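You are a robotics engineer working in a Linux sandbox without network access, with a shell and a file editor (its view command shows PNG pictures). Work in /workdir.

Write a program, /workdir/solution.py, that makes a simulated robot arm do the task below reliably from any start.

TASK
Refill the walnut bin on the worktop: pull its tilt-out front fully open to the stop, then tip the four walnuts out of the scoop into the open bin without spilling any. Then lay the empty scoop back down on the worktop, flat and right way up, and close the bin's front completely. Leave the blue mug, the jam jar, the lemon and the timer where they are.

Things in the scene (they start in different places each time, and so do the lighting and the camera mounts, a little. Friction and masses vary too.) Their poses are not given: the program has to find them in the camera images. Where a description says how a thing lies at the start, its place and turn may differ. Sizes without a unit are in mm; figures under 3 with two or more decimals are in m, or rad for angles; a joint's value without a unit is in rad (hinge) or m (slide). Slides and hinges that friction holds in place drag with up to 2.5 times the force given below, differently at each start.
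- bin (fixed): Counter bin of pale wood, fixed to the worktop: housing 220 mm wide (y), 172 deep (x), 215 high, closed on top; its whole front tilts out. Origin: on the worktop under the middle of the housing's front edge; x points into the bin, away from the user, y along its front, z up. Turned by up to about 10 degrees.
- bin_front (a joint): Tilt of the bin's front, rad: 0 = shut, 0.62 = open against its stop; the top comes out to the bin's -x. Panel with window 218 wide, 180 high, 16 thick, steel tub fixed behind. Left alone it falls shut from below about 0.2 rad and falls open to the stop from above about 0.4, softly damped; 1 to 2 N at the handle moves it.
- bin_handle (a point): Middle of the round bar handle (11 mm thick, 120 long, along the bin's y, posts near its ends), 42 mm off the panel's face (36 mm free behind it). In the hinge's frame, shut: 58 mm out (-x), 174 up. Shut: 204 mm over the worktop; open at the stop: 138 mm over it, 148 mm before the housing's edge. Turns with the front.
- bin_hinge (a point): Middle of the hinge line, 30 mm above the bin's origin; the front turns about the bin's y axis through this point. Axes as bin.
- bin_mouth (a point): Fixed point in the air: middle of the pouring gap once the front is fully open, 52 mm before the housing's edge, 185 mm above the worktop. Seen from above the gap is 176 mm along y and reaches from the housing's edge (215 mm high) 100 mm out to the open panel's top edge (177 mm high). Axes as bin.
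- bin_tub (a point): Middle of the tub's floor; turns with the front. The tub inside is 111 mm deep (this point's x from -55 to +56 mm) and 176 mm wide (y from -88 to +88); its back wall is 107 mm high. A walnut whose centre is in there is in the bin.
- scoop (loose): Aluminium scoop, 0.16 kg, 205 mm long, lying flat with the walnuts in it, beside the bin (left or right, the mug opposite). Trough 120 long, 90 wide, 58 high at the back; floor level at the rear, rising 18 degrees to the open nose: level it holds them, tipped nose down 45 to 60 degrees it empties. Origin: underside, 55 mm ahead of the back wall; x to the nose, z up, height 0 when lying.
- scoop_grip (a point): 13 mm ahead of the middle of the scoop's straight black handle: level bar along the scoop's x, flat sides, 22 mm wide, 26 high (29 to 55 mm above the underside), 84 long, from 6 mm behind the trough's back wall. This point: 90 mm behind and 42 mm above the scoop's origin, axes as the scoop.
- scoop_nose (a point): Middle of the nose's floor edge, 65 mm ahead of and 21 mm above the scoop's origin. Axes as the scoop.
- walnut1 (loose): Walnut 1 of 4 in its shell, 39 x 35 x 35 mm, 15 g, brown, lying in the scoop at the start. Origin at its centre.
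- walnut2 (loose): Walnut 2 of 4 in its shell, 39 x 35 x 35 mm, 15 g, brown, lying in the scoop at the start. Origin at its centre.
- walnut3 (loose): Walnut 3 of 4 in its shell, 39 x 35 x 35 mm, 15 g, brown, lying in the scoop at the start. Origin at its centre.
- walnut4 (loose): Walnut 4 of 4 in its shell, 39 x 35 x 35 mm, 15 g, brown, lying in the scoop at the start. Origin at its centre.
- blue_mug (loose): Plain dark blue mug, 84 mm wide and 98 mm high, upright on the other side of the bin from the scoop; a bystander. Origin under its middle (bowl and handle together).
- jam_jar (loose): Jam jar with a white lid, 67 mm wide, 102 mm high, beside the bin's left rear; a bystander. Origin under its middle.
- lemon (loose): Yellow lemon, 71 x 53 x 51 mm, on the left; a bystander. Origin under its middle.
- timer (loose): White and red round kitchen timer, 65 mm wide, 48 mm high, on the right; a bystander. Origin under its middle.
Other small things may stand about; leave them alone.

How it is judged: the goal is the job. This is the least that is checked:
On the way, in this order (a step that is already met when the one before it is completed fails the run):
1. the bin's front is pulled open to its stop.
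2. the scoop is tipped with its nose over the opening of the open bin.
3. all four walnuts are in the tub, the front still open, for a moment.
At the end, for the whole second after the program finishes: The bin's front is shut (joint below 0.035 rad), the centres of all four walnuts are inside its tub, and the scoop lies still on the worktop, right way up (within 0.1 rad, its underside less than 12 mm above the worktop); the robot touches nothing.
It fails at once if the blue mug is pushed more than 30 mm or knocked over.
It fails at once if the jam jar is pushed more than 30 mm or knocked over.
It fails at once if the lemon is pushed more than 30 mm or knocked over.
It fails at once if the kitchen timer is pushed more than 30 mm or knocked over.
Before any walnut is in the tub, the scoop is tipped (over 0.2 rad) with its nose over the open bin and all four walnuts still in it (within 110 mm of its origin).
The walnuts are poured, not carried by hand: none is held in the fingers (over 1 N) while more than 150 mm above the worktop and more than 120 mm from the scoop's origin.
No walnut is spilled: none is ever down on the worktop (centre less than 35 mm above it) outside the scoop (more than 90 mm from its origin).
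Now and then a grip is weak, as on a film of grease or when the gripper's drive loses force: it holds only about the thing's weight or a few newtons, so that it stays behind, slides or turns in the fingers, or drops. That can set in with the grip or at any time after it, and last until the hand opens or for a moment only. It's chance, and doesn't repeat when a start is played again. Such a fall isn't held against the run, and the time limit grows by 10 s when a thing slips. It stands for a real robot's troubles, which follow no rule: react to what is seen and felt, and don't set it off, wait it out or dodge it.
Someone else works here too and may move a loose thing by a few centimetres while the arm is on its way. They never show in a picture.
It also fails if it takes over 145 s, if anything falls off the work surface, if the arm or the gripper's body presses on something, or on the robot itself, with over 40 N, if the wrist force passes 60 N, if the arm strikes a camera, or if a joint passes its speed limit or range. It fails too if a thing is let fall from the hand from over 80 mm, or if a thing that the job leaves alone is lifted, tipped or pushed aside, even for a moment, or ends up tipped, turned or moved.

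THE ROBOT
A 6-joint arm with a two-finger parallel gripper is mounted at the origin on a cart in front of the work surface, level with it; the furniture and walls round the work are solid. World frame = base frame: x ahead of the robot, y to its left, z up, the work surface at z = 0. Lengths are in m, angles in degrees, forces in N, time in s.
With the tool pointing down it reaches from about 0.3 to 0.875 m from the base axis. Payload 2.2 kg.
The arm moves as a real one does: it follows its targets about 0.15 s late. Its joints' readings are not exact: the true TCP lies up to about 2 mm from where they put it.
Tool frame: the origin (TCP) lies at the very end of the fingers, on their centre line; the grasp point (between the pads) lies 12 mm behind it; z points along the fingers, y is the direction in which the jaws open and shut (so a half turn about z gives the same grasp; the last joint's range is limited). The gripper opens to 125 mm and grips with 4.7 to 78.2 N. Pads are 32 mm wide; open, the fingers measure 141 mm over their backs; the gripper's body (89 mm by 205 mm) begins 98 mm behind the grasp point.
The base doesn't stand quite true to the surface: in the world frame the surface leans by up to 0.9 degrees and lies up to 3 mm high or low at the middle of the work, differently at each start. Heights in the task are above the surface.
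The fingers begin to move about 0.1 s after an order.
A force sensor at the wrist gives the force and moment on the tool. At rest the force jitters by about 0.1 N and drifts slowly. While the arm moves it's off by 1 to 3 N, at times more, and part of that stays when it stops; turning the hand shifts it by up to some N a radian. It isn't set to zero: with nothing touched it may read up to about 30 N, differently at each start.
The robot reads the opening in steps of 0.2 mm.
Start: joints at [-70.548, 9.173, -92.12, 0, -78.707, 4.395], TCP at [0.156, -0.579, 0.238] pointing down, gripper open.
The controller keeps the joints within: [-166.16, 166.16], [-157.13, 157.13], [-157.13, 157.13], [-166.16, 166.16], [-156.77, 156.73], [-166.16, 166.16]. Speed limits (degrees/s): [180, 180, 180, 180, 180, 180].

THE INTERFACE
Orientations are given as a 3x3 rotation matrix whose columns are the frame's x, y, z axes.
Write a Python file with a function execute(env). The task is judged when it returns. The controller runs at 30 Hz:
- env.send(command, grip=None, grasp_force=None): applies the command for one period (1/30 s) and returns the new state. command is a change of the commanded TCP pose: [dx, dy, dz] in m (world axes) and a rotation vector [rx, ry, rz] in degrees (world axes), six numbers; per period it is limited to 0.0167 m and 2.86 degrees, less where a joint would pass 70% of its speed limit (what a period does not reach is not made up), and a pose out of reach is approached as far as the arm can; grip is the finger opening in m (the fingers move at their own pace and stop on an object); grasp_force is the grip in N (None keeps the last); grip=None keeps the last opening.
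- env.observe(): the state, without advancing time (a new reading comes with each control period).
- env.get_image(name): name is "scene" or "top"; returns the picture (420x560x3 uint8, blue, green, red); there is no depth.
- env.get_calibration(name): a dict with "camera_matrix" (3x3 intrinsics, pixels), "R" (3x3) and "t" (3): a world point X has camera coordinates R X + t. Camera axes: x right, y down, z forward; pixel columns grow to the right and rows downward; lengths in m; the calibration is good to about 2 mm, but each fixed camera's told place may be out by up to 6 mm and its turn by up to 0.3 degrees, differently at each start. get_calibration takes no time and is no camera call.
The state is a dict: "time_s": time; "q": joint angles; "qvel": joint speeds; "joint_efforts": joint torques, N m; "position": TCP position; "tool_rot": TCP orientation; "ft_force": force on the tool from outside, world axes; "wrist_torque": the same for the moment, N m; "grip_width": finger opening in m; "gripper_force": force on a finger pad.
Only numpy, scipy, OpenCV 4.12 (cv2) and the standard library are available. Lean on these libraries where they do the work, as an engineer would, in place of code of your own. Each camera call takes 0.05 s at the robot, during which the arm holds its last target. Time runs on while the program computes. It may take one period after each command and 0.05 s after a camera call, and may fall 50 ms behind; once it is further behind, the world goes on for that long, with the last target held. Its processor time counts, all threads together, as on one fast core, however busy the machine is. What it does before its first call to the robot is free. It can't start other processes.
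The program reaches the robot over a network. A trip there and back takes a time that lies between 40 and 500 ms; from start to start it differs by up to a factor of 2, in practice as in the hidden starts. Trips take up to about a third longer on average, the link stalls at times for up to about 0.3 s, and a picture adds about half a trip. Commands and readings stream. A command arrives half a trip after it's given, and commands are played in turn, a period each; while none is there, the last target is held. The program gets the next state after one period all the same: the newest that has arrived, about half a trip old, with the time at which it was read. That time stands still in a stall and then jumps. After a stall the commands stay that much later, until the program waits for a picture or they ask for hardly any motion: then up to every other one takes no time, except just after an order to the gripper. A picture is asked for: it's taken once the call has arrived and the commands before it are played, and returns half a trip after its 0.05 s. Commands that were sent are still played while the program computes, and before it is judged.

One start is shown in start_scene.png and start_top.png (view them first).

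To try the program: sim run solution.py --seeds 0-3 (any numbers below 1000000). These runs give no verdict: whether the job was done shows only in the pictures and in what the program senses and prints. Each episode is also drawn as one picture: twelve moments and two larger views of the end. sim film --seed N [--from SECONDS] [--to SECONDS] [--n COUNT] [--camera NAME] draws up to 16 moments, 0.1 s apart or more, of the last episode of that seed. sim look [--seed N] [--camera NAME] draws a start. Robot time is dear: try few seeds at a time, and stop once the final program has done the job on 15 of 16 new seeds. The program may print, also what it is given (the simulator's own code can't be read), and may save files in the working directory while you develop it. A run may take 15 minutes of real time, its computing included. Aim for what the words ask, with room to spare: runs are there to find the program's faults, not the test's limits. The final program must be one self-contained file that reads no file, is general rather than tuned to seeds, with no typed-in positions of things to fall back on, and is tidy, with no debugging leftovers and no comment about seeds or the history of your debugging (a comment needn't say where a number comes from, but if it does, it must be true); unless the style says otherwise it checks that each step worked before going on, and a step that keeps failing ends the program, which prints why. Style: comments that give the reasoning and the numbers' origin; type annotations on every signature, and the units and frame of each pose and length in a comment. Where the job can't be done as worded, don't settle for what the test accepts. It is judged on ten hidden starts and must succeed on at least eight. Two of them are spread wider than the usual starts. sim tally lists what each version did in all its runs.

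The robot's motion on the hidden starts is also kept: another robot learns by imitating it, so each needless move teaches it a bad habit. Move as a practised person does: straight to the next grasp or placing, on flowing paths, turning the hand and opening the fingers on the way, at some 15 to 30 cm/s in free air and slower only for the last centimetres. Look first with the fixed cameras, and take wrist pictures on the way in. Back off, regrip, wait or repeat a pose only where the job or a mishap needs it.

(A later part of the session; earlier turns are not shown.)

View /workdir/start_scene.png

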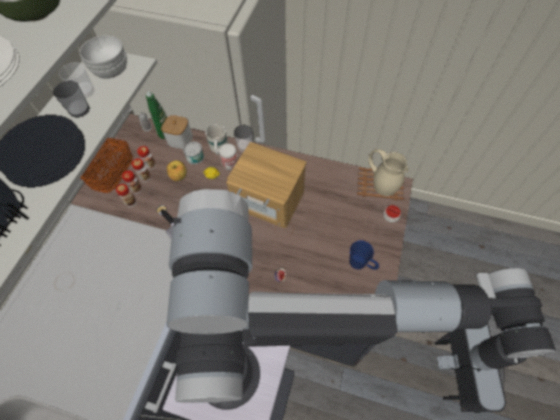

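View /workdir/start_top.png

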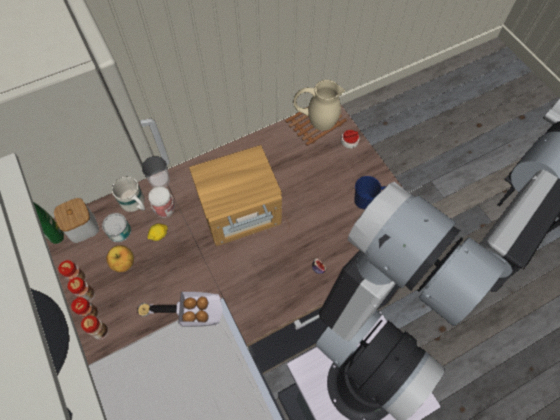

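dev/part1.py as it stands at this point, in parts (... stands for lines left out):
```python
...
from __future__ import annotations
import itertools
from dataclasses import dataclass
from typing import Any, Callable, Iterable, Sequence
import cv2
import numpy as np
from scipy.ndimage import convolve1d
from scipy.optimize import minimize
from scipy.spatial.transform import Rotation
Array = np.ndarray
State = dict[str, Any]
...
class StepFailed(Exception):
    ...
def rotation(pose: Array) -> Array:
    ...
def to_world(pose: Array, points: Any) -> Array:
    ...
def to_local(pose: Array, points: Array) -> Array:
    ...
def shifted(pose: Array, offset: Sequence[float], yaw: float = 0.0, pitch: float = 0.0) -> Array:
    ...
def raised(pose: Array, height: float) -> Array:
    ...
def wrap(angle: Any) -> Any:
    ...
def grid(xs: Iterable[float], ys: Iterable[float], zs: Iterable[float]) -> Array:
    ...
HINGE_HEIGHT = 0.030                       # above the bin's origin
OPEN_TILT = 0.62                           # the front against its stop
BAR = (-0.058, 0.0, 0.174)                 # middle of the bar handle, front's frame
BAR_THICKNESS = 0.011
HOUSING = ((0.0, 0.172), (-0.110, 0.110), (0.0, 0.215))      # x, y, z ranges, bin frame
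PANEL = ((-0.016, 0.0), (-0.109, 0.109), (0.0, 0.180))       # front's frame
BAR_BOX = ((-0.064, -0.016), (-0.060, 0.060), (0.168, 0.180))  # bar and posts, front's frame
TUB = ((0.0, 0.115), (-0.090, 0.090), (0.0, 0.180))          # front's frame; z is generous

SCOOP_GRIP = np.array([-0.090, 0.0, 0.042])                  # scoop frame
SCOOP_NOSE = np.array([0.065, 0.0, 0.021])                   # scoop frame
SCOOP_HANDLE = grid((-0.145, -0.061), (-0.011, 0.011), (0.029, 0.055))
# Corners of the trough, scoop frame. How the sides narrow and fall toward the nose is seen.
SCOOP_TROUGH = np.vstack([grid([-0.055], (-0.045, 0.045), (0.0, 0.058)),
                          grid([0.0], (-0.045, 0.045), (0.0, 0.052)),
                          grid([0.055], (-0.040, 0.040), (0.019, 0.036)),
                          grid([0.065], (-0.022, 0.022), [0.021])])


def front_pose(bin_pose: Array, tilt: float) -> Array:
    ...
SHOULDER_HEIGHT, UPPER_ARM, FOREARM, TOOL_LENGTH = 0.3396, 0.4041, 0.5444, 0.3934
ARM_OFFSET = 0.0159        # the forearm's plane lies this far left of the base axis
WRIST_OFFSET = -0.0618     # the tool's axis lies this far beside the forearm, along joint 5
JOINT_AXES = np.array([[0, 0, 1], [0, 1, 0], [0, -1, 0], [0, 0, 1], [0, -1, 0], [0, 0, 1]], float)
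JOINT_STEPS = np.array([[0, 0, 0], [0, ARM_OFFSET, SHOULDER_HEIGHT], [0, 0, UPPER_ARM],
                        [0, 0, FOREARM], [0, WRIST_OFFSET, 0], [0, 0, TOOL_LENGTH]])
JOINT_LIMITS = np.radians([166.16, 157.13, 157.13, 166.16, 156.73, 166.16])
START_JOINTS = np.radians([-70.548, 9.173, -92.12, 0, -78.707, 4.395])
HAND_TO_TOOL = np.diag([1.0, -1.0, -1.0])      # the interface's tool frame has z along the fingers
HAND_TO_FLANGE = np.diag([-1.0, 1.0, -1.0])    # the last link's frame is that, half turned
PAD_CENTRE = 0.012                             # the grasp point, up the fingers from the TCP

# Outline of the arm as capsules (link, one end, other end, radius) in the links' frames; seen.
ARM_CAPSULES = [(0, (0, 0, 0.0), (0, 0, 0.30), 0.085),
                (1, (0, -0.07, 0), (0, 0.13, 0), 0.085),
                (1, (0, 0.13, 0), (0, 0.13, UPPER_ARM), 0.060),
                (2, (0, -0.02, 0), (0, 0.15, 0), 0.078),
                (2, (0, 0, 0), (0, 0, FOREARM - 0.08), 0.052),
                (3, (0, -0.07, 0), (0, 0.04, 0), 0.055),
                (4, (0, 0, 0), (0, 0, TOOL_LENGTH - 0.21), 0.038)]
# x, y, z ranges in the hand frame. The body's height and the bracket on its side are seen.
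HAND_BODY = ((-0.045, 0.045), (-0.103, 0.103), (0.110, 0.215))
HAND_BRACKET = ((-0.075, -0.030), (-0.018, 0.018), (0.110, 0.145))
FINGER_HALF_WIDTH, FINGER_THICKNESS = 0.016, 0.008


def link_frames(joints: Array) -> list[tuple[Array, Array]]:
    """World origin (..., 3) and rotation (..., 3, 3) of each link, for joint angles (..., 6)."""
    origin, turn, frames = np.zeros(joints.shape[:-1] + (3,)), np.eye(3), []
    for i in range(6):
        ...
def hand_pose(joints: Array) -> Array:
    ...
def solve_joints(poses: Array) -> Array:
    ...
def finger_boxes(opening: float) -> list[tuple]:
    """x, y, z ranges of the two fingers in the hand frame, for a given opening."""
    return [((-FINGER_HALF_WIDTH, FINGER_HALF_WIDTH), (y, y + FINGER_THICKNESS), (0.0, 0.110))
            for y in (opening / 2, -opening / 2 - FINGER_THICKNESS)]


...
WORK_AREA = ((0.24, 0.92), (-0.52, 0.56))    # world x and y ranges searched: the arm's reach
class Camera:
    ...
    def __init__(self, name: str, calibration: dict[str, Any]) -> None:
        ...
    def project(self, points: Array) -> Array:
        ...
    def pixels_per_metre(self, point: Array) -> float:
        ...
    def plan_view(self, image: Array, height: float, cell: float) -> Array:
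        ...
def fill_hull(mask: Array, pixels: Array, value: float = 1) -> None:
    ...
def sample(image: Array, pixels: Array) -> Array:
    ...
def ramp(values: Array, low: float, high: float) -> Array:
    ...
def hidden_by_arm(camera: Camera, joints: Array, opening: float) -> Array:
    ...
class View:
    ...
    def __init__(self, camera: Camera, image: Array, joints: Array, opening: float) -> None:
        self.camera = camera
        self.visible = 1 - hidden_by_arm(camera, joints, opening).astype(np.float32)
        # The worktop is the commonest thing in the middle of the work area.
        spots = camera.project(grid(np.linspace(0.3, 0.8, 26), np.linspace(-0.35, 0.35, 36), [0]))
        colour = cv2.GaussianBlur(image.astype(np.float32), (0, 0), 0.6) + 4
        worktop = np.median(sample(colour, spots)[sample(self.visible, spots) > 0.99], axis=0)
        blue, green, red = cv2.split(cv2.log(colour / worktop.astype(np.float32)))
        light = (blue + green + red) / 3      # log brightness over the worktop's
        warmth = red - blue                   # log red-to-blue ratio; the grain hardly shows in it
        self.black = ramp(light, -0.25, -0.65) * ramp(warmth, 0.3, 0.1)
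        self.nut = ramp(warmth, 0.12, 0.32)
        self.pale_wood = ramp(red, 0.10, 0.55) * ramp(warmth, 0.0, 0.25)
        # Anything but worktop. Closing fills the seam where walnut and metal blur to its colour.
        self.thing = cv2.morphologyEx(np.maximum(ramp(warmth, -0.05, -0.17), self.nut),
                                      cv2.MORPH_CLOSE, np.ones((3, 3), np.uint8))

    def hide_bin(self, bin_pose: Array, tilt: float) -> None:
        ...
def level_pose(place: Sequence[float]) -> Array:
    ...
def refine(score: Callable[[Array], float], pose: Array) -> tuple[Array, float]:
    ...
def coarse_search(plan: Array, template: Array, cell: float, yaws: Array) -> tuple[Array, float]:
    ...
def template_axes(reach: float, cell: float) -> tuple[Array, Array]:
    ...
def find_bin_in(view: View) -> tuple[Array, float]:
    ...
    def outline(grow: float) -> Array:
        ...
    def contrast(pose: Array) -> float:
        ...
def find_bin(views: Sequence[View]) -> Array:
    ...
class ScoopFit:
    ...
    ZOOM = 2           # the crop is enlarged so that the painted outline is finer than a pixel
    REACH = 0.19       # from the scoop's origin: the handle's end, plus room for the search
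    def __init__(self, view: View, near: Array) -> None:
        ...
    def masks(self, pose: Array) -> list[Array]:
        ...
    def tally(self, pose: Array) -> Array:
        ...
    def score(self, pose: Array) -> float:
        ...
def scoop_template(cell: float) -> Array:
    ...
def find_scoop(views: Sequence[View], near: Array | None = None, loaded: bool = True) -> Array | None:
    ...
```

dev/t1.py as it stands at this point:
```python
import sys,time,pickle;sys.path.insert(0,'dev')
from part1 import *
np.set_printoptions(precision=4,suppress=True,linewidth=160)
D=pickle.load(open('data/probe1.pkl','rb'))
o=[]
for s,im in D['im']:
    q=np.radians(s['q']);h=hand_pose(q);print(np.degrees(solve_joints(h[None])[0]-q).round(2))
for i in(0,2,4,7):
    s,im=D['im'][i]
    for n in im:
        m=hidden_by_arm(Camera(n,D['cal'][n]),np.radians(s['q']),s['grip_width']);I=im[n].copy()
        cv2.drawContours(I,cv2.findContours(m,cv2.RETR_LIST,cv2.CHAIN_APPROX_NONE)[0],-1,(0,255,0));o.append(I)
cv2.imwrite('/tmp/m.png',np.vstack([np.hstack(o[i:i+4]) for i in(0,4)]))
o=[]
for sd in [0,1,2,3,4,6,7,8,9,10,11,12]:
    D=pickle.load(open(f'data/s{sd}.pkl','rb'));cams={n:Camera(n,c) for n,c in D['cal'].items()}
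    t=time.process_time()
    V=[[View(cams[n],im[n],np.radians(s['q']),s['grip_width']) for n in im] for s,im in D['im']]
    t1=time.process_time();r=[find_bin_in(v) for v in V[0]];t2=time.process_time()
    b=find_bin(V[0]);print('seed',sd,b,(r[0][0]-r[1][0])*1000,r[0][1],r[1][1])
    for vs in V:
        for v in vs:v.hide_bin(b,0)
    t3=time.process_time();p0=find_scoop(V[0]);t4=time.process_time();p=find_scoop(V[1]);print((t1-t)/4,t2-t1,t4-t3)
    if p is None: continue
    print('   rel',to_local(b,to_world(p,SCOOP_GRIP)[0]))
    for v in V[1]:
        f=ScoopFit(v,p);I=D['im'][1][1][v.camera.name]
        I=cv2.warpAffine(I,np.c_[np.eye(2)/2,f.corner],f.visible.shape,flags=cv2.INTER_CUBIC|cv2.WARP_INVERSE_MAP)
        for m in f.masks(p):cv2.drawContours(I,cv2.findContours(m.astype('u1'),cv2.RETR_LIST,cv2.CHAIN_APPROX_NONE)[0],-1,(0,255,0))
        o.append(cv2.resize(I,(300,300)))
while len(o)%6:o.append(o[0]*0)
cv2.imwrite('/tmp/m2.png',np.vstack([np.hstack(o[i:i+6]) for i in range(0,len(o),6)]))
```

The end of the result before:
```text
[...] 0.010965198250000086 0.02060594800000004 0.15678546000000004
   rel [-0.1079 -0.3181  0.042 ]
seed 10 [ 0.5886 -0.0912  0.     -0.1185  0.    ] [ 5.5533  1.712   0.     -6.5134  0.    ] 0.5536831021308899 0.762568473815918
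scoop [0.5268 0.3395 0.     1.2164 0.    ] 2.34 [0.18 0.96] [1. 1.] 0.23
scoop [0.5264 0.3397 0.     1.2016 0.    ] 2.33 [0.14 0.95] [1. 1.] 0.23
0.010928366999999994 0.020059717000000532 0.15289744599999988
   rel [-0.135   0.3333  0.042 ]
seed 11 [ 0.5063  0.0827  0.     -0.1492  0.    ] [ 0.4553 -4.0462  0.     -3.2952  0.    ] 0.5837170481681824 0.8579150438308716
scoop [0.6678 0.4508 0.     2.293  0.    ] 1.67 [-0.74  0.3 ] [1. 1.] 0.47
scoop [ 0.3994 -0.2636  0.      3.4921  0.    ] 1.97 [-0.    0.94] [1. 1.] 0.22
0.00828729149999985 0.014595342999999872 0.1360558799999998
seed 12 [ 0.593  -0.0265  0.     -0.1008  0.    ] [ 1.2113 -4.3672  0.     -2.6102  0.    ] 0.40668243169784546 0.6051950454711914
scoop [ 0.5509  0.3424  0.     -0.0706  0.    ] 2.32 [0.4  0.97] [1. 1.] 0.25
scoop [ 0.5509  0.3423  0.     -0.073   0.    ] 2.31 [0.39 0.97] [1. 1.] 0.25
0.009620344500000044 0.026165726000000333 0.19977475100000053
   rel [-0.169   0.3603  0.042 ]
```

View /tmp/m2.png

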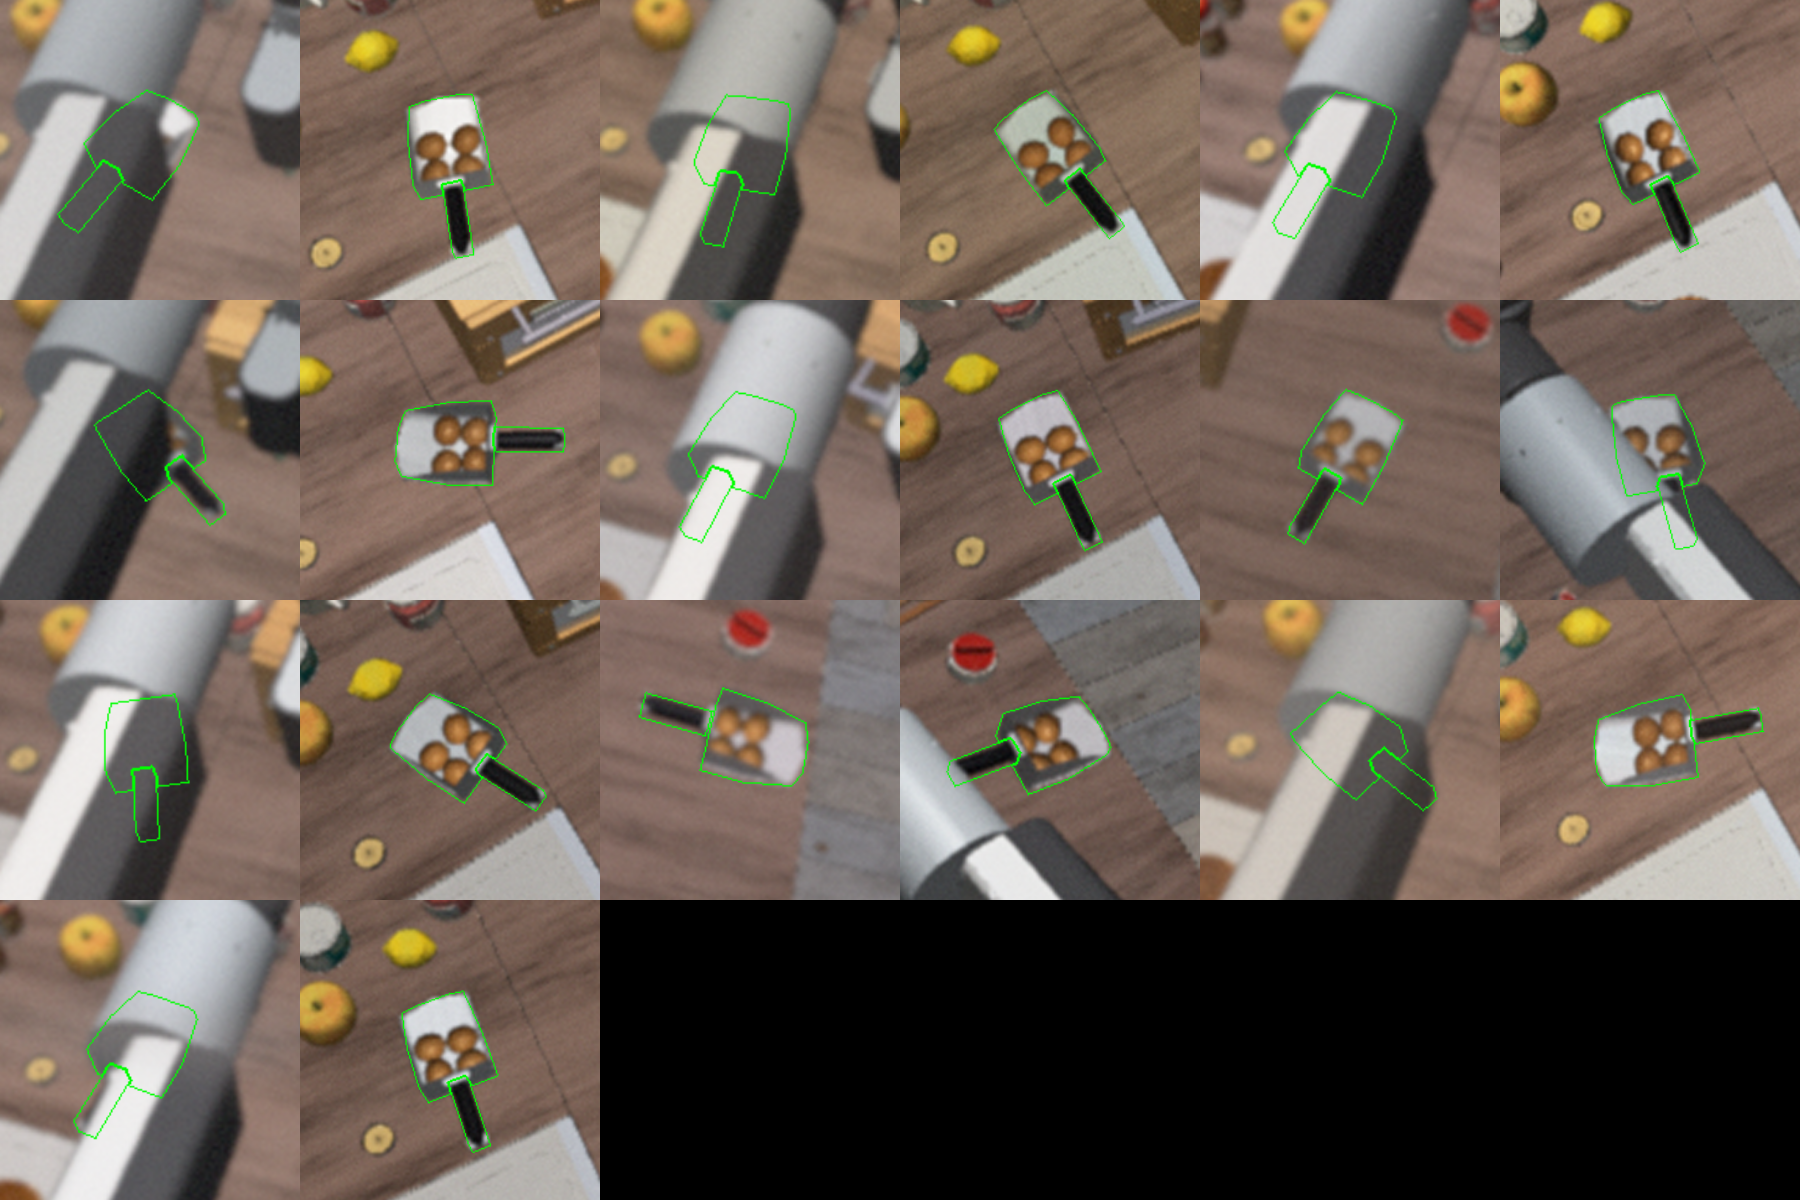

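```bash
cd /workdir; python3 - <<'E'
s=open('dev/part1.py').read()
s=s.replace('''SCOOP_HANDLE = grid((-0.145, -0.061), (-0.011, 0.011), (0.029, 0.055))
''','''SCOOP_WIDTH_AT_GRIP = 0.022
SCOOP_BOXES = [((-0.055, 0.065), (-0.045, 0.045), (0.0, 0.058)),      # trough, scoop frame
               ((-0.145, -0.055), (-0.011, 0.011), (0.029, 0.055))]   # handle
# Corners of the handle's black part, scoop frame. Its bevels and its bright end cap are seen.
SCOOP_HANDLE = np.vstack([grid((-0.138, -0.063), (-0.010, 0.010), (0.036, 0.048)),
                          grid((-0.138, -0.063), (-0.005, 0.005), (0.030, 0.054))])
''')
s=s.replace("ramp(light, -0.25, -0.65)","ramp(light, -0.22, -0.55)")
s=s.replace("TUB = ((0.0, 0.115), (-0.090, 0.090), (0.0, 0.180))          # front's frame; z is generous","TUB = ((0.0, 0.115), (-0.090, 0.090), (0.0, 0.130))          # front's frame; mean height of its sides")
open('dev/part1.py','w').write(s)
E
cat > dev/part2.py <<'E'


# ------------------------------------------------------------------------------------ planning

PERIOD = 1 / 30
FREE_SPEED, CLOSE_SPEED = 0.27, 0.08     # m/s in free air and over the last centimetres
TURN_SPEED = np.radians(72)              # the controller cuts off at 86 degrees/s
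JOINT_SPEED = np.radians(100)            # and at 126 degrees/s for a joint
BLEND = np.hanning(17)[1:-1] / 8         # half a second of smoothing, which rounds every corner
CLEARANCE = 0.014                        # kept from obstacles; the cameras are out by up to 0.01
# The fitted furniture that the wrist can reach: x, y, z ranges in the world, triangulated.
FURNITURE = [((-0.5, 0.92), (0.56, 1.0), (0.33, 1.2)),      # wall shelves on the left
             ((0.92, 1.6), (0.19, 1.0), (-0.5, 0.52))]      # fridge with its handle
WRIST_BOX = ((-0.05, 0.05), (-0.115, 0.09), (-0.05, 0.05))  # housing of joint 5, in link 4; seen

Waypoint = tuple[Array, float]           # a world pose of the hand, and the speed toward it in m/s
Solid = tuple[Array, Array, Array]       # a box: world centre(s), rotation(s), half sizes


def trajectory(start: Array, waypoints: Sequence[Waypoint]) -> Array:
    """World poses (n, 5), one a period, from rest at `start` through the waypoints to rest."""
    poses, speeds = [start], []
    for pose, speed in waypoints:
        poses.extend(np.linspace(poses[-1], pose, 5)[1:])
        speeds.extend([speed] * 4)
    poses = np.array(poses)
    steps = np.diff(poses, axis=0)
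    durations = np.max([np.linalg.norm(steps[:, :3], axis=1) / speeds,
                        np.linalg.norm(steps[:, 3:], axis=1) / TURN_SPEED,
                        abs(np.diff(solve_joints(poses), axis=0)).max(1) / JOINT_SPEED], axis=0)
    times = np.r_[0, np.cumsum(durations + 1e-6)]
    margin = len(BLEND) // 2 * PERIOD
    ticks = np.arange(PERIOD - margin, times[-1] + margin + PERIOD, PERIOD)
    corners = np.column_stack([np.interp(ticks, times, column) for column in poses.T])
    return convolve1d(corners, BLEND, axis=0, mode="nearest")


def solid(box: tuple, origin: Array, turn: Array) -> Solid:
    """A box given by x, y, z ranges in frames with world origins (..., 3) and rotations."""
    low, high = np.transpose(box)
    return origin + turn @ ((low + high) / 2), turn, (high - low) / 2


def solids(boxes: Iterable[tuple], pose: Array) -> list[Solid]:
    """Boxes given in the frames of world poses (..., 5)."""
    return [solid(box, pose[..., :3], rotation(pose)) for box in boxes]


def gap(moving: Solid, fixed: Solid) -> float:
    """Least gap between a box in n poses and a fixed box (a lower bound, by separating axes)."""
    (centres, turns, half), (centre, turn, fixed_half) = moving, fixed
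    offsets, own = (centres - centre) @ turn, np.swapaxes(turns, 1, 2) @ turn
    rough = np.max(abs(offsets) - fixed_half - half @ abs(own), axis=1).min()
    if rough > 0.05:
        return rough
    other = np.broadcast_to(np.eye(3), own.shape)
    axes = np.hstack([own, other, np.cross(own[:, :, None], other[:, None]).reshape(-1, 9, 3)])
    reach = abs(axes @ np.swapaxes(own, 1, 2)) @ half + abs(axes) @ fixed_half
    apart = abs(np.einsum("nij,nj->ni", axes, offsets)) - reach
    return (apart / np.maximum(np.linalg.norm(axes, axis=2), 1e-6)).max(1).min()


@dataclass(frozen=True)
class Hold:
    """How the hand holds the scoop's handle."""
    lean: float            # the hand leans back toward the handle's end by this angle
    turn: float            # hand's yaw minus the scoop's: a multiple of a half turn
    along: float = 0.0     # the pads' middle lies this far ahead of SCOOP_GRIP

    @property
    def tcp(self) -> Array:
        """The TCP in the scoop's frame; 3 mm deep, so that a low worktop still fills the pads."""
        down_fingers = np.array([np.sin(self.lean), 0, -np.cos(self.lean)])
        return SCOOP_GRIP + [self.along, 0, 0] + (PAD_CENTRE + 0.003) * down_fingers

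    def hand(self, scoop: Array) -> Array:
        """World pose of the hand for a world pose of the scoop."""
        pitch = (scoop[4] - self.lean) * np.cos(self.turn)
        return np.r_[to_world(scoop, self.tcp)[0], scoop[3] + self.turn, pitch]

    def scoop(self, hand: Array) -> Array:
        """World poses (..., 5) of the scoop for world poses of the hand."""
        pose = hand.copy()
        pose[..., 3] -= self.turn
        pose[..., 4] = hand[..., 4] * np.cos(self.turn) + self.lean
        pose[..., :3] -= rotation(pose) @ self.tcp
        return pose


class Space:
    """What the arm must keep clear of, with the bin's front at a given tilt."""

    def __init__(self, bin_pose: Array, tilt: float) -> None:
        self.bin_pose = bin_pose
        self.bin = (solids([HOUSING], bin_pose)
                    + solids([PANEL, BAR_BOX, TUB], front_pose(bin_pose, tilt)))
        self.furniture = solids(FURNITURE, np.zeros(5))

    def allows(self, poses: Array, opening: float, hold: Hold | None = None) -> bool:
        """Whether world poses (n, 5) of the hand are in reach and clear, with any held scoop."""
        joints = solve_joints(poses)
        if not in_range(joints):
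            return False
        parts = solids([HAND_BODY, HAND_BRACKET, *finger_boxes(opening)], poses)
        if hold is not None:
            parts += solids(SCOOP_BOXES, hold.scoop(poses))
        wrist = solid(WRIST_BOX, *link_frames(joints)[3])
        pairs = itertools.chain(itertools.product(parts, self.bin),
                                itertools.product([parts[0], wrist], self.furniture))
        return all(gap(moving, fixed) > CLEARANCE for moving, fixed in pairs)

    def route(self, start: Array, goal: Array, opening: float,
              hold: Hold | None = None) -> list[Waypoint] | None:
        """The lowest clear way up, across and down between two world poses of the hand."""
        # The loose things nearby are at most 0.1 high; the last level clears the bin as well.
        levels = np.array([0.11, 0.18, 0.245]) + (hold.tcp[2] if hold else 0)
        heights = {(max(up, start[2]), max(down, goal[2])) for up in levels for down in levels}
        for up, down in sorted(heights, key=sum):
            waypoints = [(raised(start, up - start[2]), FREE_SPEED),
                         (raised(goal, down - goal[2]), FREE_SPEED), (goal, FREE_SPEED)]
            if self.allows(trajectory(start, waypoints)[::2], opening, hold):
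                return waypoints
        return None


def in_range(joints: Array) -> bool:
    """Whether joint angles (n, 6) keep 6 degrees from the limits and the elbow stays bent."""
    return bool(np.all(abs(joints) < JOINT_LIMITS - np.radians(6))
                and np.all(joints[:, 2] < np.radians(-30)))


SCOOP_OPENING = 0.062          # 20 mm of room on each side of the handle
POUR_TILT = np.radians(58)     # the scoop empties at 45 to 60 degrees


def pouring_pose(bin_pose: Array, heading: float, tilt: float) -> Array:
    """World pose of the scoop, tipped by `tilt`, its nose over the gap and `heading` off bin x.

    The walnuts leave moving forward, so the nose stays short of the gap's middle (x = -0.052).
    Level, the scoop clears the housing. As it tips, the nose sinks to 23 mm above the panel's
    edge, where it is by 20 degrees, when the walnuts begin to roll over the rising floor.
    """
    height = np.interp(tilt, np.radians([0, 20, 58]), [0.260, 0.212, 0.200])
    aside = np.sin(heading)
    nose = (-0.068 + 0.016 * abs(aside), -0.025 * aside, height)
    return shifted(shifted(bin_pose, nose, heading, tilt), -SCOOP_NOSE)


@dataclass
class Plan:
    """A way to take the scoop and empty it."""
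    hold: Hold
    heading: float         # of the scoop while pouring, from the bin's x; not wrapped


def holds_for(scoop: Array, space: Space) -> list[Hold]:
    """The holds with which the hand can come down on the scoop and lift it straight out."""
    found = []
    nearest = round((np.arctan2(scoop[1], scoop[0]) - scoop[3]) / np.pi)
    for lean, half_turns in itertools.product(np.radians([0, 10, 20, -10]), (-1, 0, 1)):
        hold = Hold(lean, (nearest + half_turns) * np.pi)
        column = np.array([raised(hold.hand(scoop), z) for z in np.linspace(0, 0.2, 9)])
        if space.allows(column, SCOOP_OPENING, hold):
            found.append(hold)
    return found


def plan_pour(scoop: Array, space: Space, hand: Array) -> Plan | None:
    """The clear plan with the least joint travel from the world pose `hand`, if there is one."""
    ranked = []
    for hold, aside in itertools.product(holds_for(scoop, space), np.radians(np.arange(-45, 46, 15))):
        heading = scoop[3] - space.bin_pose[3] + wrap(space.bin_pose[3] + aside - scoop[3])
        tipping = [hold.hand(pouring_pose(space.bin_pose, heading, tilt)) for tilt in (0, POUR_TILT)]
        joints = solve_joints(np.array([hand, hold.hand(scoop), *tipping]))
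        if in_range(joints[1:]):
            travel = abs(np.diff(joints, axis=0)) @ [1, 1, 1, 0.5, 0.5, 0.5]
            # Pouring square into the bin leaves the most room on both sides, so it is preferred.
            ranked.append((travel.sum() + 2.0 * aside ** 2, Plan(hold, heading), tipping))
    for _, plan, (level, tipped) in sorted(ranked, key=lambda entry: entry[0]):
        if (space.allows(np.linspace(level, tipped, 5), SCOOP_WIDTH_AT_GRIP)
                and space.route(plan.hold.hand(scoop), level, SCOOP_WIDTH_AT_GRIP, plan.hold)):
            return plan
    return None
E
cat > dev/t3.py <<'E'
import time,pickle
exec(open('dev/part1.py').read()+open('dev/part2.py').read())
np.set_printoptions(precision=3,suppress=True,linewidth=160)
rng=np.random.default_rng(0)
def vis(cam,hand,scoop,op=.062):
    m=hidden_by_arm(cam,solve_joints(hand[None])[0],op).astype('f')
    return [round(1-float(sample(m,cam.project(to_world(scoop,p))).mean()),1) for p in(grid(np.linspace(-.14,-.06,9),(-.008,.008),[.045]),grid(np.linspace(-.055,.065,7),np.linspace(-.045,.045,5),[.03]))]
D=pickle.load(open('data/s0.pkl','rb'));cams=[Camera(n,c) for n,c in D['cal'].items()]
for k in range(30):
    b=level_pose((rng.uniform(.5,.66),rng.uniform(-.12,.1),rng.uniform(-.17,.17)))
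    s=level_pose((rng.uniform(.39,.55),rng.choice([-1,1])*rng.uniform(.25,.38),rng.uniform(0,6.28)))
    sp=Space(b,OPEN_TILT);h=shifted(b,(-.148,0,.13),-np.pi/2)
    t=time.process_time();p=plan_pour(s,sp,h);t=time.process_time()-t
    print(b[[0,1,3]],s[[0,1,3]],round(t,2),end=' ')
    if p is None: print('NONE',to_local(b,to_world(s,SCOOP_GRIP)[0]));continue
    print(np.degrees([p.hold.lean,wrap(p.hold.turn),wrap(p.heading)]).round(),np.degrees(solve_joints(p.hold.hand(pouring_pose(b,p.heading,POUR_TILT))[None])[0]).round())
    print('      ',[[vis(c,raised(p.hold.hand(s),z),s) for c in cams] for z in(0,.05,.1,.16)])
E
OMP_NUM_THREADS=1 OPENBLAS_NUM_THREADS=1 python3 dev/t3.py
```

```text
[ 0.602 -0.061 -0.156] [ 0.393 -0.369  3.81 ] 0.07 [-10.   0.   0.] [  -3.   47.  -56.    9. -144.    9.]
       [[[0.0, 0.9], [0.2, 0.0]], [[0.1, 1.0], [0.1, 0.0]], [[0.2, 1.0], [0.5, 0.2]], [[0.6, 1.0], [1.0, 0.3]]]
[ 0.617 -0.     0.148] [0.521 0.25  5.384] 0.06 [-10.   0.   0.] [   5.   48.  -55.   -5. -144.   -5.]
       [[[0.0, 0.6], [0.3, 0.0]], [[0.0, 0.8], [0.6, 0.0]], [[0.5, 0.9], [0.6, 0.0]], [[1.0, 1.0], [0.7, 0.1]]]
[ 0.505  0.041 -0.11 ] [ 0.528 -0.289  2.654] 0.05 [ -10. -180.  -30.] [  -6.   27.  -82.   37. -129. -142.]
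       [[[0.0, 0.8], [0.0, 0.1]], [[0.2, 1.0], [0.3, 0.3]], [[0.7, 1.0], [0.6, 0.6]], [[1.0, 1.0], [1.0, 0.9]]]
[ 0.505 -0.093  0.058] [0.494 0.33  2.409] 0.08 [ -10. -180.   30.] [   7.   27.  -89.  -30. -125.  151.]
       [[[0.0, 0.2], [0.0, 0.5]], [[0.0, 0.5], [0.0, 0.6]], [[0.7, 0.7], [0.0, 0.7]], [[1.0, 0.9], [0.0, 0.8]]]
[0.66  0.096 0.063] [0.494 0.301 0.848] 0.01 NONE [-0.216  0.151  0.042]
[ 0.615 -0.004 -0.065] [0.468 0.366 5.866] 0.04 [-10.   0.   0.] [   2.   48.  -54.    9. -145.   10.]
       [[[0.0, 0.3], [0.3, 0.0]], [[0.0, 0.5], [0.4, 0.0]], [[0.0, 0.6], [0.7, 0.0]], [[0.0, 1.0], [0.8, 0.1]]]
[ 0.557  0.006 -0.061] [0.485 0.301 5.591] 0.06 [-10.   0.   0.] [   3.   39.  -68.    9. -141.    9.]
       [[[0.0, 0.5], [0.3, 0.0]], [[0.0, 0.7], [0.5, 0.0]], [[0.2, 0.8], [0.6, 0.0]], [[0.6, 1.0], [0.7, 0.0]]]
[ 0.536  0.017 -0.141] [ 0.523 -0.352  1.503] 0.07 [ -10. -180.   45.] [  17.   33.  -81.  -24. -131.  156.]
       [[[0.0, 0.6], [0.0, 0.0]], [[0.0, 0.7], [0.0, 0.2]], [[0.0, 0.8], [0.0, 0.5]], [[1.0, 0.9], [0.0, 0.8]]]
[ 0.64  -0.107 -0.056] [0.414 0.354 1.448] 0.06 [ -10. -180.   30.] [   3.   49.  -58.  -32. -135.  147.]
       [[[0.6, 0.0], [0.0, 0.1]], [[0.7, 0.0], [0.0, 0.2]], [[0.8, 0.2], [0.0, 0.3]], [[1.0, 0.5], [0.0, 0.4]]]
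[ 0.508 -0.031 -0.103] [ 0.405 -0.325  1.876] 0.06 [ -10. -180.   45.] [  15.   27.  -89.  -28. -126.  153.]
       [[[0.0, 0.7], [0.0, 0.1]], [[0.0, 0.8], [0.0, 0.3]], [[0.1, 1.0], [0.0, 0.7]], [[0.2, 1.0], [0.0, 0.8]]]
[ 0.608 -0.076  0.15 ] [0.448 0.332 5.823] 0.06 [-10.   0. -15.] [  -5.   49.  -54.    3. -145.    3.]
       [[[0.0, 0.4], [0.2, 0.0]], [[0.0, 0.5], [0.4, 0.0]], [[0.1, 0.7], [0.7, 0.0]], [[0.4, 1.0], [0.8, 0.0]]]
[ 0.57  0.09 -0.  ] [ 0.458 -0.331  6.249] 0.06 [ -10. -180.   45.] [  24.   38.  -73.  -27. -132.  153.]
       [[[0.6, 0.0], [0.0, 0.0]], [[0.9, 0.0], [0.0, 0.1]], [[1.0, 0.1], [0.0, 0.2]], [[1.0, 0.2], [0.1, 0.6]]]
[ 0.652 -0.019  0.088] [ 0.47  -0.352  2.604] 0.04 [ -10. -180.   30.] [  11.   49.  -57.  -32. -135.  147.]
       [[[0.0, 0.9], [0.0, 0.0]], [[0.2, 1.0], [0.2, 0.2]], [[0.5, 1.0], [0.3, 0.3]], [[1.0, 1.0], [1.0, 0.6]]]
[0.618 0.036 0.147] [0.408 0.345 5.824] 0.07 [-10.   0.   0.] [   8.   49.  -54.   -1. -145.   -1.]
       [[[0.0, 0.4], [0.2, 0.0]], [[0.0, 0.5], [0.4, 0.0]], [[0.0, 0.7], [0.6, 0.0]], [[0.4, 1.0], [0.8, 0.0]]]
[ 0.655 -0.117  0.124] [0.547 0.269 6.108] 0.06 [  0.   0. -15.] [  -7.   51.  -44.    1. -143.    1.]
       [[[0.3, 0.1], [0.0, 0.0]], [[0.5, 0.2], [0.2, 0.0]], [[0.7, 0.4], [0.3, 0.0]], [[1.0, 0.8], [0.7, 0.0]]]
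[ 0.642  0.061 -0.007] [0.427 0.354 5.8  ] 0.05 [-10.   0.   0.] [   7.   54.  -45.   13. -149.   14.]
       [[[0.0, 0.4], [0.3, 0.0]], [[0.0, 0.5], [0.4, 0.0]], [[0.0, 0.7], [0.6, 0.0]], [[0.2, 1.0], [0.7, 0.0]]]
[ 0.543 -0.001 -0.019] [0.539 0.345 3.858] 0.04 [ -10. -180.  -30.] [  -8.   34.  -73.   31. -135. -148.]
       [[[0.0, 0.8], [0.0, 0.2]], [[0.3, 0.8], [0.0, 0.4]], [[0.8, 0.9], [0.1, 0.4]], [[1.0, 1.0], [0.6, 0.6]]]
[ 0.505  0.038 -0.165] [ 0.511 -0.317  5.835] 0.05 [-10.   0.  15.] [   9.   33.  -78.    5. -137.    5.]
       [[[0.3, 0.0], [0.0, 0.0]], [[0.6, 0.0], [0.1, 0.1]], [[0.9, 0.0], [0.6, 0.1]], [[1.0, 0.3], [1.0, 0.3]]]
[ 0.511  0.065 -0.147] [ 0.445 -0.376  3.531] 0.07 [-10.   0.   0.] [   6.   33.  -76.   20. -137.   20.]
       [[[0.0, 1.0], [0.0, 0.0]], [[0.2, 1.0], [0.0, 0.0]], [[0.5, 1.0], [0.3, 0.3]], [[0.9, 1.0], [1.0, 0.5]]]
[ 0.541 -0.067  0.132] [ 0.426 -0.266  1.811] 0.02 NONE [-0.131 -0.272  0.042]
[0.594 0.002 0.105] [ 0.48  -0.304  5.138] 0.05 [0. 0. 0.] [   5.   38.  -64.   -1. -136.   -2.]
       [[[0.1, 0.5], [0.1, 0.0]], [[0.2, 0.4], [0.5, 0.0]], [[0.2, 0.5], [0.8, 0.0]], [[0.4, 0.6], [1.0, 0.1]]]
[ 0.6    0.091 -0.044] [ 0.478 -0.327  5.327] 0.06 [ 0.  0. 15.] [  14.   41.  -60.    1. -137.    2.]
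       [[[0.1, 0.3], [0.1, 0.0]], [[0.3, 0.2], [0.4, 0.0]], [[0.5, 0.1], [0.8, 0.0]], [[0.7, 0.2], [1.0, 0.2]]]
[ 0.523 -0.031  0.139] [0.397 0.304 5.211] 0.05 [-10.   0. -15.] [  -2.   35.  -74.    7. -139.    8.]
       [[[0.0, 0.7], [0.2, 0.0]], [[0.0, 0.9], [0.3, 0.0]], [[0.2, 1.0], [0.3, 0.0]], [[0.7, 1.0], [0.4, 0.0]]]
[ 0.502 -0.04  -0.143] [0.494 0.286 4.413] 0.05 [-10.   0.   0.] [  -2.   32.  -79.    8. -137.    9.]
       [[[0.1, 1.0], [0.0, 0.1]], [[0.5, 1.0], [0.0, 0.2]], [[0.8, 1.0], [0.0, 0.3]], [[1.0, 1.0], [0.0, 0.5]]]
[ 0.651 -0.092  0.124] [ 0.4   -0.306  3.07 ] 0.03 [-10.   0. -15.] [  -6.   57.  -40.    4. -151.    4.]
       [[[0.0, 1.0], [0.0, 0.1]], [[0.3, 1.0], [0.2, 0.4]], [[0.6, 1.0], [0.4, 0.5]], [[1.0, 1.0], [0.7, 0.6]]]
[ 0.656  0.051 -0.065] [ 0.433 -0.362  5.535] 0.04 [ 0.  0. 15.] [  10.   49.  -47.   -2. -141.   -2.]
       [[[0.1, 0.1], [0.1, 0.0]], [[0.3, 0.0], [0.3, 0.0]], [[0.6, 0.0], [0.6, 0.0]], [[0.8, 0.0], [0.9, 0.2]]]
[ 0.582 -0.044  0.168] [ 0.441 -0.364  5.101] 0.05 [0. 0. 0.] [   2.   36.  -68.   -8. -133.  -10.]
       [[[0.1, 0.4], [0.1, 0.0]], [[0.2, 0.3], [0.5, 0.0]], [[0.3, 0.4], [0.7, 0.0]], [[0.4, 0.5], [0.9, 0.1]]]
[0.607 0.091 0.145] [ 0.51  -0.362  1.552] 0.06 [ -10. -180.   30.] [  21.   45.  -63.  -24. -137.  155.]
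       [[[0.0, 0.6], [0.0, 0.0]], [[0.0, 0.7], [0.0, 0.2]], [[0.0, 0.9], [0.0, 0.4]], [[0.9, 0.9], [0.0, 0.7]]]
[0.523 0.027 0.073] [0.417 0.368 3.526] 0.04 [ -10. -180.   30.] [  17.   32.  -82.  -21. -131.  159.]
       [[[0.1, 0.5], [0.0, 0.2]], [[0.5, 0.4], [0.0, 0.3]], [[0.8, 0.5], [0.0, 0.5]], [[1.0, 0.6], [0.0, 0.6]]]
[ 0.593 -0.077  0.009] [ 0.474 -0.262  6.167] 0.07 [0. 0. 0.] [  -2.   38.  -64.   -3. -136.   -4.]
       [[[0.0, 0.0], [0.0, 0.1]], [[0.2, 0.0], [0.2, 0.0]], [[0.4, 0.0], [0.4, 0.1]], [[0.8, 0.1], [0.9, 0.3]]]
```

```bash
cd /workdir; python3 - <<'E'
s=open('dev/part1.py').read()
a=s.index("ARM_CAPSULES =");b=s.index("FINGER_HALF_WIDTH, F")
s=s[:a]+'''ARM_CAPSULES = [(0, (0, 0, 0.0), (0, 0, 0.30), 0.085),
                (1, (0, -0.04, 0), (0, 0.12, 0), 0.080),
                (1, (0, 0.13, 0), (0, 0.13, UPPER_ARM), 0.055),
                (2, (0, 0.0, 0), (0, 0.135, 0), 0.072),
                (2, (0, 0, 0), (0, 0, FOREARM - 0.08), 0.046),
                (3, (0, -0.06, 0), (0, 0.025, 0), 0.050),
                (4, (0, 0, 0), (0, 0, TOOL_LENGTH - 0.21), 0.031)]
# x, y, z ranges in the hand frame. How the 89 mm divide into body and side bracket is seen.
HAND_BODY = ((-0.028, 0.028), (-0.103, 0.103), (0.110, 0.215))
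HAND_BRACKET = ((-0.063, -0.028), (-0.018, 0.018), (0.110, 0.150))
'''+s[b:]
open('dev/part1.py','w').write(s)
E
cat > dev/t4.py <<'E'
import pickle
exec(open('dev/part1.py').read())
D=pickle.load(open('data/probe1.pkl','rb'));o=[]
L=[(D,3,'scene'),(D,4,'scene'),(D,7,'scene'),(D,1,'scene'),(D,3,'top'),(D,7,'top')]+[(pickle.load(open(f'data/s{k}.pkl','rb')),1,n) for k,n in((3,'scene'),(3,'top'))]
for D,i,n in L:
    s,im=D['im'][i];c=Camera(n,D['cal'][n]);q=np.radians(s['q']);h=hand_pose(q)
    u=np.clip(c.project(to_world(h,(0,0,.15))[0]).astype(int)-75,0,[410,270])
    I=cv2.resize(im[n][u[1]:u[1]+150,u[0]:u[0]+150],None,fx=3,fy=3,interpolation=cv2.INTER_CUBIC)
    m=cv2.resize(hidden_by_arm(c,q,s['grip_width'])[u[1]:u[1]+150,u[0]:u[0]+150],None,fx=3,fy=3)
    cv2.drawContours(I,cv2.findContours(m,cv2.RETR_LIST,cv2.CHAIN_APPROX_NONE)[0],-1,(0,255,0))
    for b in[HAND_BODY,HAND_BRACKET,*finger_boxes(s['grip_width'])]:
        cv2.polylines(I,[cv2.convexHull(((c.project(to_world(h,grid(*b)))-u+.5)*3-.5).astype('i'))],True,(0,0,255))
    o.append(I)
cv2.imwrite('/tmp/m.png',np.vstack([np.hstack(o[:4]),np.hstack(o[4:])]))
E
python3 dev/t4.py
```

View /tmp/m.png

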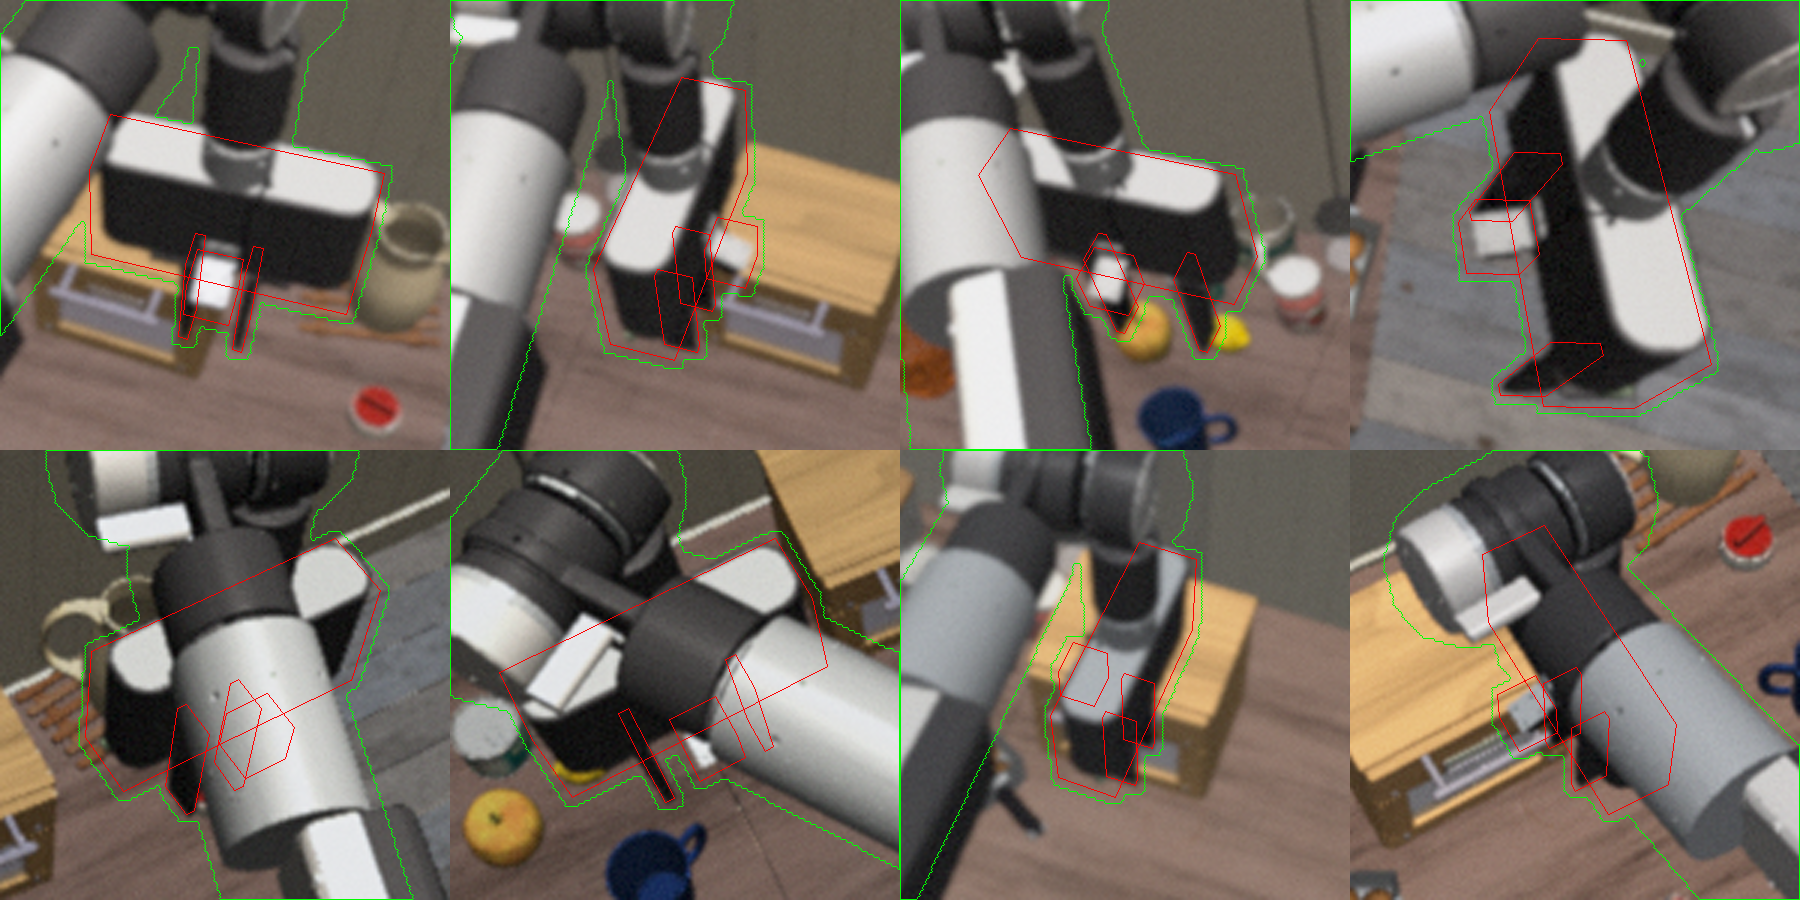

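```bash
cd /workdir; python3 - <<'E'
s=open('dev/part2.py').read()
a=s.index("    def route(");b=s.index("def in_range")
s=s[:a]+'''    def route(self, start: Array, goal: Array, opening: float,
              hold: Hold | None = None) -> list[Array] | None:
        """The lowest clear way up, across and down: the world poses between `start` and `goal`."""
        # The loose things nearby are at most 0.1 high; the last level clears the bin as well.
        levels = np.array([0.11, 0.18, 0.245]) + (hold.tcp[2] if hold else 0)
        heights = {(max(up, start[2]), max(down, goal[2])) for up in levels for down in levels}
        # A scoop right beside the open front is lifted at a slant, away from it.
        away = np.r_[start[:2] - to_world(self.bin_pose, (-0.06, 0, 0))[0, :2], 0, 0, 0]
        for slant in (0.0, 0.05) if hold else (0.0,):
            for up, down in sorted(heights, key=sum):
                via = [raised(start, up - start[2]) + slant * away / np.linalg.norm(away),
                       raised(goal, down - goal[2])]
                if self.allows(trajectory(start, freely(*via, goal))[::2], opening, hold):
                    return via
        return None


'''+s[b:]
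s=s.replace('''def solid(box''','''def freely(*poses: Array) -> list[Waypoint]:
    """World poses as waypoints to be passed at the speed for free air."""
    return [(pose, FREE_SPEED) for pose in poses]


def solid(box''',1)
s=s.replace('''    return bool(np.all(abs(joints) < JOINT_LIMITS - np.radians(6))
                and np.all(joints[:, 2] < np.radians(-30)))''','''    return bool(np.all(abs(joints) < JOINT_LIMITS - np.radians(6))
                and np.all(joints[:, 2] < np.radians(-30))
                and np.all(joints[:, 4] > np.radians(-140)))    # or the hand nears the forearm''')
s=s.replace("come down on the scoop and lift it straight out.","come straight down on the scoop's handle.").replace("if space.allows(column, SCOOP_OPENING, hold):","if space.allows(column, SCOOP_OPENING):")
s=s.replace('''            travel = abs(np.diff(joints, axis=0)) @ [1, 1, 1, 0.5, 0.5, 0.5]
            # Pouring square into the bin leaves the most room on both sides, so it is preferred.
            ranked.append((travel.sum() + 2.0 * aside ** 2, Plan(hold, heading), tipping))
''','''            # Joints 4 and 6 make the difference; all but the first leg is travelled twice.
            travel = [1, 2, 2] @ abs(np.diff(joints[:, [3, 5]], axis=0)).sum(1)
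            # Pouring square into the bin leaves the most room on both sides, and a hand that
            # leans back 10 degrees at first need not reach so far over the bin at the end.
            cost = travel + 5 * aside ** 2 + 2 * abs(hold.lean - np.radians(10))
            ranked.append((cost, Plan(hold, heading), tipping))
''')
open('dev/part2.py','w').write(s)
E
cat > dev/part3.py <<'E'


# ------------------------------------------------------------------------------------ the robot

Guard = Callable[[State], bool]


class Robot:
    def __init__(self, env: Any) -> None:
        self.env = env
        self.cameras = [Camera(name, env.get_calibration(name)) for name in ("scene", "top")]
        self.target = hand_pose(START_JOINTS)
        self.state = env.observe()
        self.opening, self.force = 0.125, 20.0

    def step(self, pose):
        turn = Rotation.from_matrix(rotation(pose) @ rotation(self.target).T).as_rotvec(degrees=True)
        self.state = self.env.send(np.r_[pose[:3] - self.target[:3], turn], self.opening, self.force)
        self.target = pose

    def move(self, waypoints):
        for pose in trajectory(self.target, waypoints): self.step(pose)

    def wait(self, t):
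        for _ in range(round(t / PERIOD)): self.step(self.target)

    def look(self):
        images = [self.env.get_image(c.name) for c in self.cameras]
        s = self.env.observe()
        return [View(c, i, np.radians(s['q']), s['grip_width']) for c, i in zip(self.cameras, images)]


def execute(env):
    r = Robot(env)
    V = r.look(); b = find_bin(V)
    for v in V: v.hide_bin(b, 0)
    scoop = find_scoop(V)
    def at_bar(t, out=0.0):
        p = to_world(front_pose(b, t), BAR)[0]
        return shifted(np.r_[p, b[3], 0], (-out, 0, -PAD_CENTRE - 0.003), -np.pi / 2)
    r.opening = 0.040; r.force = 6
    g = at_bar(0, .002)
    r.move([(raised(g, .045), FREE_SPEED), (g, CLOSE_SPEED)])
    mark('close'); r.opening = 0; r.wait(1.0)
    mark('pull'); r.move([(at_bar(t), .1) for t in np.linspace(0, OPEN_TILT, 9)[1:]]); r.wait(.7)
    mark('over'); r.move([(at_bar(OPEN_TILT, .006), .005)]); r.wait(.7)
    mark('rel'); r.opening = .026; r.wait(.3)
    bar = r.target.copy()
    sp = Space(b, OPEN_TILT); up = raised(bar, .075)
    p = plan_pour(scoop, sp, up); print(p)
    r.move(freely(up)); r.look()
    g = p.hold.hand(scoop); r.opening = SCOOP_OPENING
    r.move(freely(*sp.route(up, g, SCOOP_OPENING)))
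    V = r.look()
    for v in V: v.hide_bin(b, OPEN_TILT)
    s2 = find_scoop(V, scoop)
    if s2 is not None:
        s2[3] = scoop[3] + wrap(s2[3] - scoop[3]); scoop = s2
    g = p.hold.hand(scoop)
    r.move([(raised(g, .04), FREE_SPEED), (g, CLOSE_SPEED)])
    mark('grasp'); r.opening = 0; r.force = 50; r.wait(1.2); r.look()
    P = lambda t: p.hold.hand(pouring_pose(b, p.heading, np.radians(t)))
    via = sp.route(g, P(0), .022, p.hold)
    mark('lift')
    r.move([(raised(g, .03), .05)] + freely(*via) + [(P(t), .11) for t in (10, 20, 32, 45, 58)])
    mark('poured'); r.wait(.3); r.look()
    r.move(freely(P(40), P(20), P(0), via[0], raised(g, .025)) + [(g, .04)])
    mark('down'); r.opening = SCOOP_OPENING; r.wait(.3)
    via = sp.route(g, up, .04)
    r.move(freely(*via)); r.opening = .026; r.look()
    r.move([(raised(bar, .04), FREE_SPEED), (bar, CLOSE_SPEED)])
    mark('regrasp'); r.opening = 0; r.force = 6; r.wait(.7)
    r.move([(at_bar(t), .1) for t in np.linspace(OPEN_TILT, 0, 9)[1:]]); r.wait(.7)
    mark('shut'); r.opening = .036; r.wait(.3)
    r.move(freely(raised(r.target, .07))); r.look()
E
cat > dev/wrapper.py <<'E'


# ---- development wrapper
_execute = execute
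_L = {'log': [], 'im': [], 'marks': []}
def mark(m):
    _L['marks'].append((len(_L['log']), m))
class _Env:
    def __init__(s, e): s.e = e
    def send(s, c, grip=None, grasp_force=None):
        st = s.e.send(c, grip, grasp_force); _L['log'].append((np.array(c), grip, grasp_force, st)); return st
    def observe(s): return s.e.observe()
    def get_calibration(s, n): return s.e.get_calibration(n)
    def get_image(s, n):
        i = s.e.get_image(n); _L['im'].append((n, i, s.e.observe(), len(_L['log']))); return i
def execute(env):
    import pickle, traceback
    np.set_printoptions(precision=4, suppress=True, linewidth=160)
    _L['cal'] = {n: env.get_calibration(n) for n in ('scene', 'top')}
    key = int(abs(_L['cal']['top']['t'][0]) * 1e6); print('key', key)
    try: _execute(_Env(env))
    except Exception: print(traceback.format_exc())
    finally: pickle.dump(_L, open('/workdir/data/r%d.pkl' % key, 'wb'))
E
cat dev/part[123].py dev/wrapper.py > dev/try.py; sim run dev/try.py --seeds 0
```

```text
seed 0: ran (40.78 s, 0.42 s of it while the program computed)
  peaks (forces smoothed over 0.04 s; joint_speed as a share of its limit): {'wrist_N': 16.86, 'joint_speed': 0.44}
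  printed:
    key 256447
    scoop [0.5342 0.2761 0.     6.0065 0.    ] 2.17 [0.75 0.96] [1. 1.] 0.25
    Plan(hold=Hold(lean=np.float64(0.0), turn=-6.283185307179586, along=0.0), heading=np.float64(6.283185307179586))
    scoop [0.3364 0.3026 0.     3.2128 0.    ] 1.12 [0.4  0.99] [0.59 1.  ] 0.0
seed 0 drawn, picture: /workdir/pics/film_14_0.png
1 run
```

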